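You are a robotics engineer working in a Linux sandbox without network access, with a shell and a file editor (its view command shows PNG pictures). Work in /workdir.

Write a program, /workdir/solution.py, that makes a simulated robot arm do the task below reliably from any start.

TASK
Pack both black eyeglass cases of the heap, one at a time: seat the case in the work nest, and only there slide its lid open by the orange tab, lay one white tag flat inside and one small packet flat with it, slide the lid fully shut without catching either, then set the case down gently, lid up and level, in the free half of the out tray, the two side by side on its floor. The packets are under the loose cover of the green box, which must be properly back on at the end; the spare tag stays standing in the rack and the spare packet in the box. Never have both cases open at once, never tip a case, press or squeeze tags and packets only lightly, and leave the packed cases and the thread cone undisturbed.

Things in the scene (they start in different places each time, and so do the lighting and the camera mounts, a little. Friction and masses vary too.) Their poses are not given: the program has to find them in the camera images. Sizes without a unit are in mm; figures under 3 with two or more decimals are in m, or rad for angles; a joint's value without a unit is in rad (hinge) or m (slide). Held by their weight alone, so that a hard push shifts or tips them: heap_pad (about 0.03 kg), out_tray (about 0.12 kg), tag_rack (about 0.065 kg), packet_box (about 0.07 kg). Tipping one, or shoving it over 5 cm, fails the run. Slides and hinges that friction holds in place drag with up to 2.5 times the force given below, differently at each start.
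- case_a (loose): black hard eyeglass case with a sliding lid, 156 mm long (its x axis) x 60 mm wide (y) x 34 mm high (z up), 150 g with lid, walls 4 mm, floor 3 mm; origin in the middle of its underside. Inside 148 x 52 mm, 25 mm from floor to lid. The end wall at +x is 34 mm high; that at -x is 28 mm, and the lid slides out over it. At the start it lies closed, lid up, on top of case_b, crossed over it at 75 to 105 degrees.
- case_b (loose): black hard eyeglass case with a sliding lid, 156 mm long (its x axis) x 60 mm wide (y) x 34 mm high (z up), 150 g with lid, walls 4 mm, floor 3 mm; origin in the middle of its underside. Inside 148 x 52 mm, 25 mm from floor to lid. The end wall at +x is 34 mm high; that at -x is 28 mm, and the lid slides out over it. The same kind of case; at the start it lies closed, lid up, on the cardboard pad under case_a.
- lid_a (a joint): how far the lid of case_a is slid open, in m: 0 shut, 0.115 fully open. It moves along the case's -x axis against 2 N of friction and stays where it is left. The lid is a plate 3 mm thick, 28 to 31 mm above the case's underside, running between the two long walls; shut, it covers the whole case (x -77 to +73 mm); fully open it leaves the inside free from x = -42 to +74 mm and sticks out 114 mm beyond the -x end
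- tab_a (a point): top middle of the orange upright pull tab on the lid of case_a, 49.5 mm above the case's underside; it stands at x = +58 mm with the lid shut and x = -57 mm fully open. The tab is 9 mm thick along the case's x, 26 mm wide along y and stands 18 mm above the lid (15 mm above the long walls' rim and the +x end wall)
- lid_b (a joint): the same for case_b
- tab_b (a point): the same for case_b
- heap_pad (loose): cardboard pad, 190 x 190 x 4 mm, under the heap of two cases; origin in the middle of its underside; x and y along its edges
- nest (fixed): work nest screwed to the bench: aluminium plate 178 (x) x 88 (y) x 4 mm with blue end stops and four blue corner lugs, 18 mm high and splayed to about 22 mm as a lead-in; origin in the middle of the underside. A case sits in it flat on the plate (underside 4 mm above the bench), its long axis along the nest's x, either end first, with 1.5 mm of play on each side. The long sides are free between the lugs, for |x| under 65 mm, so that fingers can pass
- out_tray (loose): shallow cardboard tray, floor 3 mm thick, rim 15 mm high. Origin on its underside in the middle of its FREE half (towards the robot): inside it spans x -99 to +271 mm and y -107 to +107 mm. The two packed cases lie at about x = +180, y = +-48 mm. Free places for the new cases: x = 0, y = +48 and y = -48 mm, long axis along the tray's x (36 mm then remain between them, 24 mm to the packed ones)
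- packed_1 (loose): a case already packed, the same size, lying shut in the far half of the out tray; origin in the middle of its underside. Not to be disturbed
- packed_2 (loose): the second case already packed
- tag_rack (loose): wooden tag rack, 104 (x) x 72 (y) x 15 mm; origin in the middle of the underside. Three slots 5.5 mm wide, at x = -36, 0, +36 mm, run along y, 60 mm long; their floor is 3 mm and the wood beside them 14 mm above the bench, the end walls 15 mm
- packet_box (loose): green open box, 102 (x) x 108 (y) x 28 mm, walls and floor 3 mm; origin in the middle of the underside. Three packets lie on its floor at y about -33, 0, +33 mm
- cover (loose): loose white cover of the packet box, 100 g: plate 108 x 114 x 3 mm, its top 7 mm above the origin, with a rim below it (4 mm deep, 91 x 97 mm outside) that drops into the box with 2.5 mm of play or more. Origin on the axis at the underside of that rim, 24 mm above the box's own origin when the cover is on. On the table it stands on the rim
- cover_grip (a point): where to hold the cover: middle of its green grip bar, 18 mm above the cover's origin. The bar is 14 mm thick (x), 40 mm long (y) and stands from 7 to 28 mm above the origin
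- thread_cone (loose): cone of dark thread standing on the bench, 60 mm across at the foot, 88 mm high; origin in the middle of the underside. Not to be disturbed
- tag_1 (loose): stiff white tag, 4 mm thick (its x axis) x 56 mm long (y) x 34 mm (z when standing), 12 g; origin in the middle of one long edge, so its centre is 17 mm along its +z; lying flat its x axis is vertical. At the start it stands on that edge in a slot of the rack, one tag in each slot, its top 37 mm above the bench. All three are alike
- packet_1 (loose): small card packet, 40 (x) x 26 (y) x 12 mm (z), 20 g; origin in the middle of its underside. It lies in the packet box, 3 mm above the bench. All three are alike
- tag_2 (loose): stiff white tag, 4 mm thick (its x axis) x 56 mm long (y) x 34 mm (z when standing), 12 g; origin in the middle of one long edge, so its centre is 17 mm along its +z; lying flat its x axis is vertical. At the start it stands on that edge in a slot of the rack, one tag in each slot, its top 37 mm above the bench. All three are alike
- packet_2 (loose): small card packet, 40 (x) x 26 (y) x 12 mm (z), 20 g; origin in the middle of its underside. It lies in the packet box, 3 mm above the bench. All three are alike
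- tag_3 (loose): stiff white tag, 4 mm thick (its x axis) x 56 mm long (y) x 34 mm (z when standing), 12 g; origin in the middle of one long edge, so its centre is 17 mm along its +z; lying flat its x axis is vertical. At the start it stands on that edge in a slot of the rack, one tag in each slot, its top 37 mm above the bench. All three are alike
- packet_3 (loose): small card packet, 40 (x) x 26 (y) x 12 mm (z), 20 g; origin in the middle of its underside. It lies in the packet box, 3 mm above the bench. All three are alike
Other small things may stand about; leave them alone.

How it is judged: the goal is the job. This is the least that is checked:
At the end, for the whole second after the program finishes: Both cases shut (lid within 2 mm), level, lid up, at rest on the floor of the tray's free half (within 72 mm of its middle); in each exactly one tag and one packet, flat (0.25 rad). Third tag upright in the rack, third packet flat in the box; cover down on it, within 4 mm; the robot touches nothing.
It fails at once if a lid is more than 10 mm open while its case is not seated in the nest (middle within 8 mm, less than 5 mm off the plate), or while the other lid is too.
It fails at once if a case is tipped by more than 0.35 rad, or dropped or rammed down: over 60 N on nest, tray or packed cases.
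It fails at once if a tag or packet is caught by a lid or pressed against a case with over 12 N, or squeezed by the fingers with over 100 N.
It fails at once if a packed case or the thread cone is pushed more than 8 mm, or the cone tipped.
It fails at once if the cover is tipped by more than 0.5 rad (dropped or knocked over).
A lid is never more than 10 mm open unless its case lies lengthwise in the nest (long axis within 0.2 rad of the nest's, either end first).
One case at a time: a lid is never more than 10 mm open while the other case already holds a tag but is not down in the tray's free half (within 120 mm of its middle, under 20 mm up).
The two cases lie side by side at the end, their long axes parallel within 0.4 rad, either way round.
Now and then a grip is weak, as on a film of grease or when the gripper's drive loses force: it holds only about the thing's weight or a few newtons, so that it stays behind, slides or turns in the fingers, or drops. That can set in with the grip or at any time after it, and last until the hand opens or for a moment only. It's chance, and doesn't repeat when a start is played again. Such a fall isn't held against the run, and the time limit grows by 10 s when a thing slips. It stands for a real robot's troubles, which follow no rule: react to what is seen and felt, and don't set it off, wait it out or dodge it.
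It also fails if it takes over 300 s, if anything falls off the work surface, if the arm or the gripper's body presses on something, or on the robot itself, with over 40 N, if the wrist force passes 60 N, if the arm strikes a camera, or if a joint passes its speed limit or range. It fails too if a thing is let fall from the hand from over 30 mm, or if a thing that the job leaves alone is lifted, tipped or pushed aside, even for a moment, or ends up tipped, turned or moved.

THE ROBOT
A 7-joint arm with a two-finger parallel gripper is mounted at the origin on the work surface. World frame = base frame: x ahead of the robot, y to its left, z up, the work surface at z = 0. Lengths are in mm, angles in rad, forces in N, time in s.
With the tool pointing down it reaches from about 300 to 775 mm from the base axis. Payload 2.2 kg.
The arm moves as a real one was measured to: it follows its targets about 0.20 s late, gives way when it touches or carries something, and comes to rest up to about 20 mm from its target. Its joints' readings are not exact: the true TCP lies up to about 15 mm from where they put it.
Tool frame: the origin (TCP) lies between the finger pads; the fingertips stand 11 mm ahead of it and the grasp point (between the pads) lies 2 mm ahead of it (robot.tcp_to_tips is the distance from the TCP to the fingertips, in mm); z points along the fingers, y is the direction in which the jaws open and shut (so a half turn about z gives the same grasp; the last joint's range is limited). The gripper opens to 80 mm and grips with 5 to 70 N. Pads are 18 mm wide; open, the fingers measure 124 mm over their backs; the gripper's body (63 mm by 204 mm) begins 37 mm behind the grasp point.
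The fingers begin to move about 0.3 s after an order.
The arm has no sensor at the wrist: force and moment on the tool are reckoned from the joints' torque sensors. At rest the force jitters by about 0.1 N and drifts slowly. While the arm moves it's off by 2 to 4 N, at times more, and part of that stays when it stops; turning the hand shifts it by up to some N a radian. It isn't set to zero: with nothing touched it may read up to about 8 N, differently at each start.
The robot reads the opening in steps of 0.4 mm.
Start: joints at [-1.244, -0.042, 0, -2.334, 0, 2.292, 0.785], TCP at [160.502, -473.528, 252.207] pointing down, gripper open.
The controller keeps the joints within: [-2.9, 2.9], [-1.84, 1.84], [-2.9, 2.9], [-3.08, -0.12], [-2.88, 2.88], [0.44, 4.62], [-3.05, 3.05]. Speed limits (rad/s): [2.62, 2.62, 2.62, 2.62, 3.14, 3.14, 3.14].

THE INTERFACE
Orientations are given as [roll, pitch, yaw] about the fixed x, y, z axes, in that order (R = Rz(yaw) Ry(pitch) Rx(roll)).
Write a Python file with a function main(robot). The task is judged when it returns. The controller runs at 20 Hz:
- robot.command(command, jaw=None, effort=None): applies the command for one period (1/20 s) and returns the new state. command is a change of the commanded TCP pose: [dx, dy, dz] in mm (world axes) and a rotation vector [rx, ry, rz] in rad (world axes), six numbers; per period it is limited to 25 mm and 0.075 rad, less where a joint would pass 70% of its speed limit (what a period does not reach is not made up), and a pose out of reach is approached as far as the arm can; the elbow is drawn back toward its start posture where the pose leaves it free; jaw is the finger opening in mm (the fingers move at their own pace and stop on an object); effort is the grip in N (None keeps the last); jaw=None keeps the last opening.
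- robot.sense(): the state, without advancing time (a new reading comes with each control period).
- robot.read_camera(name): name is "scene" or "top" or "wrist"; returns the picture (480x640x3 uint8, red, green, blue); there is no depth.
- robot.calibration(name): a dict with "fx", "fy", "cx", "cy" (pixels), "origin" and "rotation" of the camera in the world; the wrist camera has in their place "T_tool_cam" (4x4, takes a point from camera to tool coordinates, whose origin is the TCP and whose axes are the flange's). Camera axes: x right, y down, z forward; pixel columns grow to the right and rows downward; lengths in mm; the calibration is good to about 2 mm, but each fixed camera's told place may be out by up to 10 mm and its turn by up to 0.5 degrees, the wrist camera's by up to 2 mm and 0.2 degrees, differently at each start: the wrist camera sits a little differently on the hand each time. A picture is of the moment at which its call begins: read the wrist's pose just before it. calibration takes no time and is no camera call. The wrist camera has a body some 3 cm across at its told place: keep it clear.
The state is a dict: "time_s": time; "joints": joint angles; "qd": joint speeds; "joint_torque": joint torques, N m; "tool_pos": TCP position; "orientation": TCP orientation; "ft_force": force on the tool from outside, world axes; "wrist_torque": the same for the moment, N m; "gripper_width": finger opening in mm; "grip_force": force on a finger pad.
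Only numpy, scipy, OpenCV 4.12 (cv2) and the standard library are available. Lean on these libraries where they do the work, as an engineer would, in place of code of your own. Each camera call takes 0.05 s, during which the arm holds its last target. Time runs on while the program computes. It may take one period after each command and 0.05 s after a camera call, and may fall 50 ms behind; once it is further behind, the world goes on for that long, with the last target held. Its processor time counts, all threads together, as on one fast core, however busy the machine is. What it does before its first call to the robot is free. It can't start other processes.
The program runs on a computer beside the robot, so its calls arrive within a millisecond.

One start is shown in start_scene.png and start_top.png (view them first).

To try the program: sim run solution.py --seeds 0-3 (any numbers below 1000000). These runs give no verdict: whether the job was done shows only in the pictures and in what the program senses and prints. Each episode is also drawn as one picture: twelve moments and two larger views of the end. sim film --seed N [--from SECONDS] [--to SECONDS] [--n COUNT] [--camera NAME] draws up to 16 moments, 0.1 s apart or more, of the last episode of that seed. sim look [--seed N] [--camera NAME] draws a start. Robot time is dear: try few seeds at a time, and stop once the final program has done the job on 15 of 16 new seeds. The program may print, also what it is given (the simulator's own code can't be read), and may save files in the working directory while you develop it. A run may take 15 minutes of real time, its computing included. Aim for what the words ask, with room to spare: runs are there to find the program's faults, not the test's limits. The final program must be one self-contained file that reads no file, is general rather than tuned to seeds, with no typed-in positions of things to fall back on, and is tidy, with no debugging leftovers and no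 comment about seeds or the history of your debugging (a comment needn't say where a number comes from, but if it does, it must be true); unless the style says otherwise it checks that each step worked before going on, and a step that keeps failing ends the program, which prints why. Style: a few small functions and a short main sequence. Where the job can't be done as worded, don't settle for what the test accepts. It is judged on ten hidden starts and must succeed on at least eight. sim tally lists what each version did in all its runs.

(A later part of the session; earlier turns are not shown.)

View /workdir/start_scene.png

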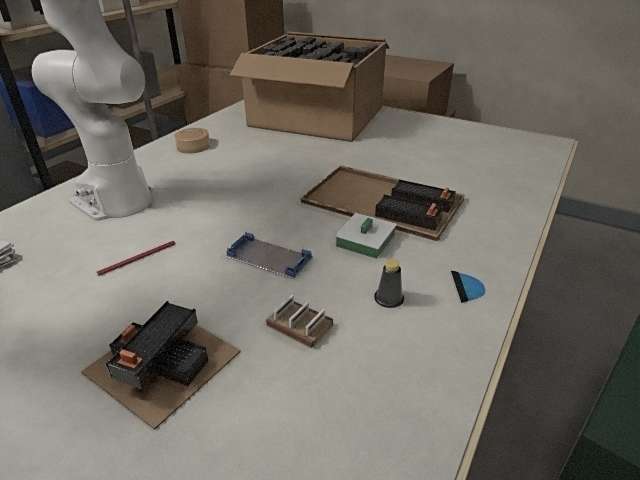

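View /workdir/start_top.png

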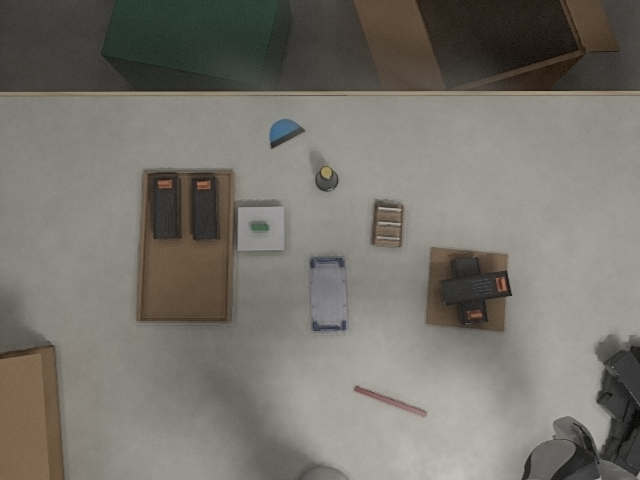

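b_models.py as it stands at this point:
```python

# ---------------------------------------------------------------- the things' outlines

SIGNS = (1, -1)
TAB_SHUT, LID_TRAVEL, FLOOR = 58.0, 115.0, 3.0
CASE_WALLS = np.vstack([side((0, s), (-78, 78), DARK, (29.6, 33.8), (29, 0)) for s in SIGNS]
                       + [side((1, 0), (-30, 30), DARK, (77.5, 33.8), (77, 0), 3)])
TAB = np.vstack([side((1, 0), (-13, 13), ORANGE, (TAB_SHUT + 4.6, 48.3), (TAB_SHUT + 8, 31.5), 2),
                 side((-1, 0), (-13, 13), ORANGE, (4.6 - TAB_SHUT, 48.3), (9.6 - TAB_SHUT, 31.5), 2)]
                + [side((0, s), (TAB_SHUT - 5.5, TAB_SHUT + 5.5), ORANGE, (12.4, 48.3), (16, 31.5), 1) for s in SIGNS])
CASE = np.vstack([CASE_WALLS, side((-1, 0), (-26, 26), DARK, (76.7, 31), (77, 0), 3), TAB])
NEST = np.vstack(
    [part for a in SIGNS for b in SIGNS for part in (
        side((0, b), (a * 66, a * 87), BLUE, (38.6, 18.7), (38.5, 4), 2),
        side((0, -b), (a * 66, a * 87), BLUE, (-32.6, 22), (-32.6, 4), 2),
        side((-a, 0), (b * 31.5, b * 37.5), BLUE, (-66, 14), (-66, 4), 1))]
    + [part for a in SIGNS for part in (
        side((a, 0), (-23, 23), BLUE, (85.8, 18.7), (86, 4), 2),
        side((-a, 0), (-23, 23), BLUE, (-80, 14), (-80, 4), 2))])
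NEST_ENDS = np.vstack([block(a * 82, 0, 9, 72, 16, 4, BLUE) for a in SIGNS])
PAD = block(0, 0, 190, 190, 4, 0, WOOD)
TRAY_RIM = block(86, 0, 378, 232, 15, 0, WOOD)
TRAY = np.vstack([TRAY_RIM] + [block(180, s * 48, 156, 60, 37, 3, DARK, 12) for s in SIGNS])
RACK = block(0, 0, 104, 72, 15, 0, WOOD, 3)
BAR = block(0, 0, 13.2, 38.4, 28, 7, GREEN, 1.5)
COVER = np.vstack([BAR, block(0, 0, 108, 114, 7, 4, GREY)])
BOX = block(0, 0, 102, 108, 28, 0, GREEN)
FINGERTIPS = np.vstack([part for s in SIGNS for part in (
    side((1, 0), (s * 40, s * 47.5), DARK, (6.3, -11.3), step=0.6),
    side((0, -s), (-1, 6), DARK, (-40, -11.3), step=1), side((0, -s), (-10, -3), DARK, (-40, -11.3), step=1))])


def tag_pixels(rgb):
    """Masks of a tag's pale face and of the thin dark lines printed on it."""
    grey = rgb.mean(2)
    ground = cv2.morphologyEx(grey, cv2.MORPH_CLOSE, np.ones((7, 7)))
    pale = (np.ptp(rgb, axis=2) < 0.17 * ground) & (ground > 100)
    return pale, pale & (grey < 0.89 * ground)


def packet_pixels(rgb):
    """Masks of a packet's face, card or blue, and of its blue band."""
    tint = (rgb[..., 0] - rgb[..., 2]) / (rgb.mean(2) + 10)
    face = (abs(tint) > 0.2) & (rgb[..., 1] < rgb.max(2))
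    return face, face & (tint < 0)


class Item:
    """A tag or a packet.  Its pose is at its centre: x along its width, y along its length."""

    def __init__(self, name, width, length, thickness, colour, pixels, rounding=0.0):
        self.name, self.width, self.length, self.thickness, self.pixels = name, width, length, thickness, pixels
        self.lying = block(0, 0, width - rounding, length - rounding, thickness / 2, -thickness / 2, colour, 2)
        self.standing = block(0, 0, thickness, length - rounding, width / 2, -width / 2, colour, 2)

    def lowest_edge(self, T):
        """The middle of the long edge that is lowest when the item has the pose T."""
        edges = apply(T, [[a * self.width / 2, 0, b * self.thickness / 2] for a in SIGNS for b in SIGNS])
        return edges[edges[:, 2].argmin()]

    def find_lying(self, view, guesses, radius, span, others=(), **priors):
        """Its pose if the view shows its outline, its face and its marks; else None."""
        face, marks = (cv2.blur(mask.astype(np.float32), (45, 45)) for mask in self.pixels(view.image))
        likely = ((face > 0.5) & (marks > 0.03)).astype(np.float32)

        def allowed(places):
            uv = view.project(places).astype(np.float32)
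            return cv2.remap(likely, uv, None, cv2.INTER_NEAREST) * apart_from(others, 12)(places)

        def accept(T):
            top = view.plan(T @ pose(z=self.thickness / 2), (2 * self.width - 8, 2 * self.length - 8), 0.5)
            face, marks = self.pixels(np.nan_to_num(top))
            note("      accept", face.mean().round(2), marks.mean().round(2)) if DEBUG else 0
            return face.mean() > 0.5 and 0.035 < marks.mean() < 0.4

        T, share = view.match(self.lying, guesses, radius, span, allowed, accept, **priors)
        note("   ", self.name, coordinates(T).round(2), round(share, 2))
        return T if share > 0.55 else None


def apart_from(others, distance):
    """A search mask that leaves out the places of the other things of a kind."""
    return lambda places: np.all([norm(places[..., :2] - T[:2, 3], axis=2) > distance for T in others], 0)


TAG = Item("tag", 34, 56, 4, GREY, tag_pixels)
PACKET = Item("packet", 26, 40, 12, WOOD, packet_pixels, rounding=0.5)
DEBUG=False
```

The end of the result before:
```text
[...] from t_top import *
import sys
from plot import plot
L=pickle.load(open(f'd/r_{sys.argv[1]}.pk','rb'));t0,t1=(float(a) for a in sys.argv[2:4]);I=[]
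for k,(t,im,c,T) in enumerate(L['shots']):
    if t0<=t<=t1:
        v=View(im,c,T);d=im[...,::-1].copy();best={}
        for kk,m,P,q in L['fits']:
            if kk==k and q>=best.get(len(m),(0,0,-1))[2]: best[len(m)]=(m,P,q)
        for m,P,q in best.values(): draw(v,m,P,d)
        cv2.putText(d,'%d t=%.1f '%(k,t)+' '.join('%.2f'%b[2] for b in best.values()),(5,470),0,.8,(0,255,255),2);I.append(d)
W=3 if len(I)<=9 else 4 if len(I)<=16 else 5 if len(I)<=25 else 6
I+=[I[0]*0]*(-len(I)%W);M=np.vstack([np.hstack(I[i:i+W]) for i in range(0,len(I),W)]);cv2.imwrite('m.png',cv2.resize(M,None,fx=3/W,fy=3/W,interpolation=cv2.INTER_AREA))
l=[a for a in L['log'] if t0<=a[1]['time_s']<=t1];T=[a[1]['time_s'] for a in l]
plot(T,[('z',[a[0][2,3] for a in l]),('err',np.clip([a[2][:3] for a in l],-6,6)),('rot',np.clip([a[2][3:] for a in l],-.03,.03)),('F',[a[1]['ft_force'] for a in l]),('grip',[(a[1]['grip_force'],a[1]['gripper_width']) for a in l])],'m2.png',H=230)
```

```bash
cd /workdir && ls -lt d | head -8; cat t_top.py t_it.py; python3 - <<'E'
import pickle,glob,os
for f in sorted(glob.glob('d/r_*'),key=os.path.getmtime)[-4:]:
    try:L=pickle.load(open(f,'rb'))
    except Exception as e: print(f,e);continue
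    print(f)
    for t,a in L['ev']:
        s=' '.join(map(str,a))
        if any(k in s for k in('tag','inject','Stop')):print('  %.1f'%t,s)
E
```

```text
total 597408
-rw-r--r-- 1 agent agent 62181323 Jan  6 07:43 r_4821_12251.pk
-rw-r--r-- 1 agent agent 31407347 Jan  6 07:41 r_4989_12416.pk
-rw-r--r-- 1 agent agent 30529128 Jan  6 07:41 r_5018_12427.pk
-rw-r--r-- 1 agent agent 54061353 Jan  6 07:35 r_4775_12383.pk
-rw-r--r-- 1 agent agent 52289455 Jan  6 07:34 r_5000_12274.pk
-rw-r--r-- 1 agent agent 54082469 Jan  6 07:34 r_4584_12167.pk
-rw-r--r-- 1 agent agent 28509966 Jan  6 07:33 r_4965_12309.pk
exec(open('a_base.py').read()+open('b_models.py').read())
import glob,pickle,time
def draw(view,model,T,im=None,col=(0,255,0)):
    im=view.image.astype(np.uint8)[...,::-1].copy() if im is None else im
    for u in view.project(apply(T,view.outline(model,T))):
        if abs(u).max()<2000: cv2.circle(im,(int(u[0]*8),int(u[1]*8)),6,col,-1,16,3)
    return im
if __name__=='__main__':
  I=[]
  for f in sorted(glob.glob('d/s_*.pk')):
    c,t,_=pickle.load(open(f,'rb'));k=c['top'];v=View(t,k,pose(*k['origin'],*k['rotation'][::-1]));im=None;t0=time.time();o=''
    for n,m,z,span,st in (('nest',NEST,0,PI,.06),('pad',PAD,0,PI/2,.06),('tray',TRAY,0,2*PI,.04),('rack',RACK,0,PI,.1),('bar',BAR,24,PI,.15)):
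        T,s=v.search(m,np.array([500,0,z]),480,np.arange(-span/2,span/2,st),4.)
        T,q=v.fit(m,T,dz=.1,tilt=1e-4,reaches=(3,2));im=draw(v,m,T,im);o+=f'{n} {T[0,3]:.0f},{T[1,3]:.0f},{yaw_of(T):.2f} {s:.2f} {q:.2f} | '
    print(o,round(time.time()-t0,2));I.append(im[100:380,80:560])
  cv2.imwrite('m.png',np.vstack([np.hstack(I[i:i+4]) for i in range(0,12,4)]))
exec(open('a_base.py').read()+open('b_models.py').read()+open('c_task.py').read())
import pickle,glob,time,types
np.set_printoptions(precision=2,suppress=True,linewidth=190)
note=print;cell=types.SimpleNamespace(bench=5)
for f,ks,near in (('4584_12167',(41,44),pose(540,40,5,.8)),('4965_12309',(18,21),pose(620,138,5))):
  L=pickle.load(open(f'd/r_{f}.pk','rb'))
  for k in ks:
    v=View(*L['shots'][k][1:]);t=time.time();TAG.find_lying(v,resting(cell,near,(3,18,36),.55),90,PI/2,tilt=.2)
for f in glob.glob('d/r_*'):
    L=pickle.load(open(f,'rb'));print(f);C={};B={};K={}
    for k,m,P,q in L['fits']:
        if len(m)==98 and q>C.get(k,(0,0))[1]:C[k]=(P,q)
        if len(m)==104 and q>B.get(k,(0,0))[1]:B[k]=(P,q)
        if len(m)==116 and k>1 and q>K.get(k,(0,0))[1]:K[k]=(P,q)
    for k,(P,q) in C.items():
        v=View(*L['shots'][k][1:]);o=[]
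        DEBUG=True;note=lambda *a:o.append(a)
        for it,bed in ((TAG,3),(PACKET,7)):
            T=it.find_lying(v,[across(P@pose(16,0,bed+it.thickness/2))],40,.6,dz=3,tilt=.1)
            if T is not None: print(it.name[0],k,o[-2][1:],o[-1][-1],coordinates(inv(P)@T)[[2,4,5]],end=' |'.replace('np.float64',''))
    print();DEBUG=False
    for k,(P,q) in B.items():
        v=View(*L['shots'][k][1:]);found=[];t=time.time()
        while len(found)<4:
            T=PACKET.find_lying(v,[across(P@pose(z=9))],40,.8,found,dz=.3,tilt=1e-3)
            if T is None:break
            found.append(T)
        print('   box',k,[(inv(P)@T)[:2,3].round().tolist() for T in found],round(time.time()-t,2))
    for k,(P,q) in K.items():
        v=View(*L['shots'][k][1:]);print('   rack',k,[tag_pixels(np.nan_to_num(v.plan(P@pose(x,0,37),(14,50),1.)))[0].mean().round(2).item() for x in (0,36)],end='')
    print()
d/r_4775_12383.pk
  42.6 inject 60 2.43
  74.8 inject 56 1.14
  76.0 laying in the tag: it slipped from the fingers
  80.3     tag [ 5.3129e+02 -4.1200e+00  8.4400e+00  1.7400e+00 -2.6000e-01 -8.0000e-02] 0.0
  83.3     tag [ 6.4465e+02 -2.1074e+02  1.6260e+01  8.7000e-01  2.0000e-02  2.8000e-01] 0.0
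  96.7     tag [ 4.9552e+02  2.8000e-01  1.3060e+01  1.7100e+00 -0.0000e+00 -1.0000e-02] 1.0
  101.3 inject 40 1.42
  176.0 inject 56 4.08
  180.2 laying in the tag: it slipped from the fingers
  182.6     tag [ 4.9834e+02  1.1440e+01  1.2580e+01  1.7000e+00  1.0000e-02 -2.0000e-02] 1.0
  220.1 Stopped: laying in the packet failed 5 times
d/r_5018_12427.pk
  18.9 inject 14 2.57
  41.6 inject 60 3.22
  72.1 inject 56 2.04
  74.2 laying in the tag: it slipped from the fingers
  77.6     tag [ 5.3068e+02 -2.2580e+01  3.9910e+01  1.6800e+00  4.0000e-01 -6.0000e-02] 0.0
  82.6 laying in the tag: the fingers closed to 40.9 mm instead of 56 mm
  88.6     tag [ 5.891e+02 -9.560e+01  6.270e+00  8.000e-01  6.000e-02 -5.000e-02] 1.0
  90.8     tag [ 5.8771e+02 -9.2410e+01  7.3000e+00  8.1000e-01 -1.2000e-01 -1.0000e-02] 0.97
  94.6 laying in the tag: the fingers closed to 18.9 mm instead of 34 mm
  99.7     tag [531.85 -25.38  53.84  -1.48   0.     0.57] 0.0
  105.2 laying in the tag: the fingers closed to 40.9 mm instead of 56 mm
  111.2     tag [ 5.9438e+02 -8.5040e+01  5.7700e+00  3.8400e+00 -7.0000e-02  7.0000e-02] 1.0
  113.5     tag [ 5.9293e+02 -8.1710e+01  7.4700e+00  3.8600e+00  1.0000e-01  1.0000e-02] 1.0
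  116.4 laying in the tag: something is in the way
  121.5     tag [ 5.3082e+02 -2.6640e+01  5.2200e+01  1.7800e+00  6.0000e-02 -5.7000e-01] 0.0
  126.5 laying in the tag: the fingers closed to 40.9 mm instead of 56 mm
  128.6 Stopped: laying in the tag failed 6 times
d/r_4989_12416.pk
  25.5 inject 60 3.76
  73.9 inject 56 1.24
  75.3 laying in the tag: it slipped from the fingers
  79.2     tag [6.6044e+02 1.3463e+02 4.2120e+01 1.1000e-01 1.4000e-01 3.4000e-01] 0.9
  80.2     tag [ 6.6092e+02  1.3192e+02  4.4270e+01  1.2000e-01 -1.6000e-01  0.0000e+00] 0.85
  83.4 laying in the tag: the fingers closed to 40.9 mm instead of 56 mm
  88.3     tag [ 6.5768e+02  1.3204e+02  2.3770e+01  1.4000e-01 -1.0000e-02 -1.0000e-02] 1.0
  90.6     tag [ 6.5551e+02  1.3445e+02  2.3890e+01  1.4000e-01 -8.0000e-02 -3.0000e-02] 0.94
  94.4 laying in the tag: the fingers closed to 37.4 mm instead of 34 mm
  99.1     tag [ 6.5962e+02  1.3453e+02  4.7270e+01  3.2700e+00 -4.0000e-01 -9.0000e-02] 0.92
  100.2     tag [6.5887e+02 1.3266e+02 4.4830e+01 3.2500e+00 1.6000e-01 1.0000e-02] 0.81
  103.3 laying in the tag: the fingers closed to 40.9 mm instead of 56 mm
  108.3     tag [6.5549e+02 1.3305e+02 2.4170e+01 3.2600e+00 2.0000e-02 0.0000e+00] 1.0
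  110.7     tag [6.5352e+02 1.3540e+02 2.3930e+01 3.2600e+00 6.0000e-02 3.0000e-02] 0.98
  114.7 laying in the tag: the fingers closed to 37.4 mm instead of 34 mm
  119.4     tag [ 6.5724e+02  1.3511e+02  4.7070e+01  7.0000e-02  4.8000e-01 -2.0000e-02] 0.93
  120.4     tag [ 6.5625e+02  1.3318e+02  4.4980e+01  1.1000e-01 -2.0000e-01 -6.0000e-02] 0.81
  123.6 laying in the tag: the fingers closed to 40.9 mm instead of 56 mm
  125.5 Stopped: laying in the tag failed 6 times
d/r_4821_12251.pk
  25.1 inject 60 3.19
  57.5 inject 56 1.83
  59.4 laying in the tag: it slipped from the fingers
  63.0     tag [ 6.1873e+02  1.1389e+02  2.6960e+01  7.8000e-01 -1.0000e-02  7.6000e-01] 0.95
  64.2     tag [ 6.1823e+02  1.1461e+02  2.7690e+01  7.7000e-01 -1.0000e-02  7.7000e-01] 1.0
  67.1 laying in the tag: something is in the way
  72.5     tag [ 6.1693e+02  1.1640e+02  3.3410e+01  7.7000e-01 -1.0000e-02  6.5000e-01] 0.86
  74.5     tag [ 6.1582e+02  1.1737e+02  3.1360e+01  7.7000e-01 -4.0000e-02  6.2000e-01] 0.81
  87.6     tag [ 5.1631e+02  1.3526e+02  9.1300e+00 -1.5700e+00 -1.0000e-02  1.0000e-01] 1.0
  89.9     tag [ 5.1609e+02  1.3414e+02  6.4400e+00 -1.5700e+00 -0.0000e+00  2.0000e-02] 1.0
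  99.7     tag [ 4.9644e+02  4.0200e+00  1.3800e+01  1.5500e+00  1.0000e-02 -2.0000e-02] 1.0
  104.5 inject 40 1.61
  184.4 inject 56 2.77
  187.3 laying in the tag: it slipped from the fingers
  189.9     tag [ 4.5549e+02 -3.6970e+01  1.1750e+01  9.1000e-01 -4.0000e-02  9.0000e-02] 0.0
  191.9     tag [5.6481e+02 7.1870e+01 7.6400e+00 1.1300e+00 9.0000e-02 1.0000e-02] 1.0
  193.2     tag [ 5.6404e+02  7.3570e+01  6.4000e+00  1.1300e+00 -1.0000e-02 -1.0000e-02] 1.0
  202.8     tag [ 4.9662e+02  2.8000e+00  1.3130e+01  1.5500e+00  1.0000e-02 -2.0000e-02] 1.0
  256.2 inject 14 2.76
```

```bash
cd /workdir && python3 - <<'E'
s=open('b_models.py').read()
a=s.index('    def find_lying');b=s.index('def apart_from')
s=s[:a]+'''    def find_lying(self, view, guesses, radius, span, others=(), least=0.55, looks=1, **priors):
        """Its pose if the view shows its outline, its face and its marks at one of the best places; else None."""
        face, marks = (cv2.blur(mask.astype(np.float32), (45, 45)) for mask in self.pixels(view.image))
        likely, ruled_out = ((face > 0.5) & (marks > 0.03)).astype(np.float32), list(others)

        def allowed(places):
            uv = view.project(places).astype(np.float32)
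            return cv2.remap(likely, uv, None, cv2.INTER_NEAREST) * apart_from(others, 12)(places) \\
                * apart_from(ruled_out[len(others):], 35)(places)

        def accept(T):
            top = view.plan(T @ pose(z=self.thickness / 2), (2 * self.width - 8, 2 * self.length - 8), 0.5)
            face, marks = self.pixels(np.nan_to_num(top))
            return face.mean() > 0.5 and 0.035 < marks.mean() < 0.4

        for _ in range(looks):
            T, share = view.match(self.lying, guesses, radius, span, allowed, accept, **priors)
            note("   ", self.name, coordinates(T).round(2), round(share, 2))
            if share > least:
                return T
            ruled_out.append(T)
        return None


'''+s[b:]
s=s.replace('likely, ruled_out = ((face > 0.5) & (marks > 0.03)).astype(np.float32), list(others)','likely, ruled_out = ((face > 0.5) & (marks > 0.03)).astype(np.float32), []')
s=s.replace('''            uv = view.project(places).astype(np.float32)
            return cv2.remap(likely, uv, None, cv2.INTER_NEAREST) * apart_from(others, 12)(places) \\
                * apart_from(ruled_out[len(others):], 35)(places)
''','''            free = apart_from(others, 12)(places) & apart_from(ruled_out, 35)(places)
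            return free * cv2.remap(likely, view.project(places).astype(np.float32), None, cv2.INTER_NEAREST)
''')
s=s.replace('DEBUG=False\n','').replace('DEBUG=False','')
open('b_models.py','w').write(s)
E
cat > t_s.py <<'E'
exec(open('a_base.py').read()+open('b_models.py').read()+open('c_task.py').read())
import pickle,glob,time,types
np.set_printoptions(precision=2,suppress=True,linewidth=190)
note=print
for f,bench in (('5018_12427',4.5),('4989_12416',6.5),('4821_12251',5)):
  L=pickle.load(open(f'd/r_{f}.pk','rb'));cell=types.SimpleNamespace(bench=bench);print(f,[P[2,3] for k,m,P,q in L['fits'] if len(m)==len(NEST)][-1])
  cell.bench=bench=[P[2,3] for k,m,P,q in L['fits'] if len(m)==len(NEST)][-1]
  ts=[t for t,a in L['ev'] if len(a)>1 and a[1]=='tag']
  T=None
  for t in ts:
    k=max(i for i,s in enumerate(L['shots']) if s[0]<=t);v=View(*L['shots'][k][1:]);t0=time.time()
    hand=[a for a in L['log'] if a[1]['time_s']<=L['shots'][k][0]][-1][0]
    print(k,round(t,1),'h',round(hand[2,3]-bench))
    if hand[2,3]-bench>160:
        near=level(hand@pose(25,0,0));T=TAG.find_lying(v,resting(cell,near,(3,18,36),.55),90,PI/2,looks=3,tilt=.2)
    elif T is not None:
        TAG.find_lying(v,[pose(*T[:2,3],bench+h+2,yaw_of(T)) for h in (0,15)],14,.15,dz=1,tilt=.003);T=None
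    print('      dt',round(time.time()-t0,2))
E
python3 t_s.py
```

```text
5018_12427 5.008979880713987
Traceback (most recent call last):
  File "/workdir/t_s.py", line 8, in <module>
    ts=[t for t,a in L['ev'] if len(a)>1 and a[1]=='tag']
                                             ^^^^^^^^^^^
ValueError: The truth value of an array with more than one element is ambiguous. Use a.any() or a.all()
```

```bash
cd /workdir && sed -i "s/a\[1\]=='tag'/str(a[1])=='tag'/" t_s.py && python3 t_s.py
```

```text
5018_12427 5.008979880713987
21 77.6 h 165
    tag [530.01 -21.91  37.39   1.67   0.38  -0.07] 0.0
    tag [588.13 -94.65   8.03   0.8   -0.18   0.  ] 0.98
      dt 1.41
23 88.6 h 165
    tag [589.1  -95.6    6.27   0.8    0.06  -0.05] 1.0
      dt 0.69
24 90.8 h 86
    tag [587.83 -92.38   6.85   0.8   -0.    -0.  ] 0.97
      dt 0.08
25 99.7 h 165
    tag [526.04 -23.3   42.73   1.79  -0.12  -0.51] 0.0
    tag [592.99 -88.06   8.36   0.79  -0.18   0.  ] 1.0
      dt 1.48
27 111.2 h 165
    tag [594.38 -85.03   5.79   0.7    0.08  -0.07] 1.0
      dt 0.71
28 113.5 h 86
    tag [593.04 -81.68   7.11   0.71  -0.    -0.  ] 1.0
      dt 0.08
29 121.5 h 165
    tag [530.59 -26.24  51.07   1.78   0.04  -0.57] 0.0
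    tag [593.12 -83.28   8.19   0.7   -0.18   0.02] 1.0
      dt 1.48
4989_12416 5.318032557708884
22 79.2 h 165
    tag [660.39 134.59  41.85   0.11   0.14   0.34] 0.9
      dt 0.7
23 80.2 h 122
    tag [655.75 133.94  23.21   0.13  -0.    -0.  ] 0.88
      dt 0.09
24 88.3 h 165
    tag [657.68 132.04  23.77   0.14  -0.01  -0.01] 1.0
      dt 0.74
25 90.6 h 103
    tag [655.63 134.35  23.44   0.13  -0.    -0.  ] 0.91
      dt 0.07
26 99.1 h 165
    tag [659.62 134.52  47.29   0.13   0.41   0.09] 0.91
      dt 0.65
27 100.2 h 127
    tag [653.74 134.8   23.2    0.11  -0.    -0.  ] 0.91
      dt 0.07
28 108.3 h 165
    tag [655.49 133.05  24.16   0.12  -0.02  -0.  ] 1.0
      dt 0.65
29 110.7 h 104
    tag [653.6  135.3   23.51   0.11  -0.    -0.  ] 0.95
      dt 0.08
30 119.4 h 165
    tag [657.24 135.11  47.07   0.07   0.48  -0.02] 0.93
      dt 0.65
31 120.4 h 127
    tag [651.52 135.58  23.61   0.08  -0.    -0.  ] 0.74
      dt 0.08
4821_12251 5.1649172118488815
17 63.0 h 165
    tag [618.73 113.89  26.96   0.78  -0.01   0.76] 0.95
      dt 0.69
18 64.2 h 107
    tag [617.6  123.16   8.12   0.77   0.    -0.  ] 0.58
      dt 0.08
19 72.5 h 165
    tag [616.93 116.4   33.41   0.77  -0.01   0.65] 0.86
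      dt 0.66
20 74.5 h 113
    tag [617.58 123.31   7.89   0.75   0.    -0.  ] 0.58
      dt 0.07
21 87.6 h 165
    tag [516.31 135.26   9.13  -1.57  -0.01   0.1 ] 1.0
      dt 0.61
22 89.9 h 89
    tag [516.13 134.14   6.53  -1.57  -0.     0.  ] 1.0
      dt 0.07
23 99.7 h 79
      dt 0.0
44 189.9 h 79
      dt 0.0
45 191.9 h 165
    tag [564.81  71.87   7.64   1.13   0.09   0.01] 1.0
      dt 0.68
46 193.2 h 87
    tag [564.09  73.58   6.47   1.13  -0.    -0.  ] 1.0
      dt 0.08
47 202.8 h 79
      dt 0.0
```

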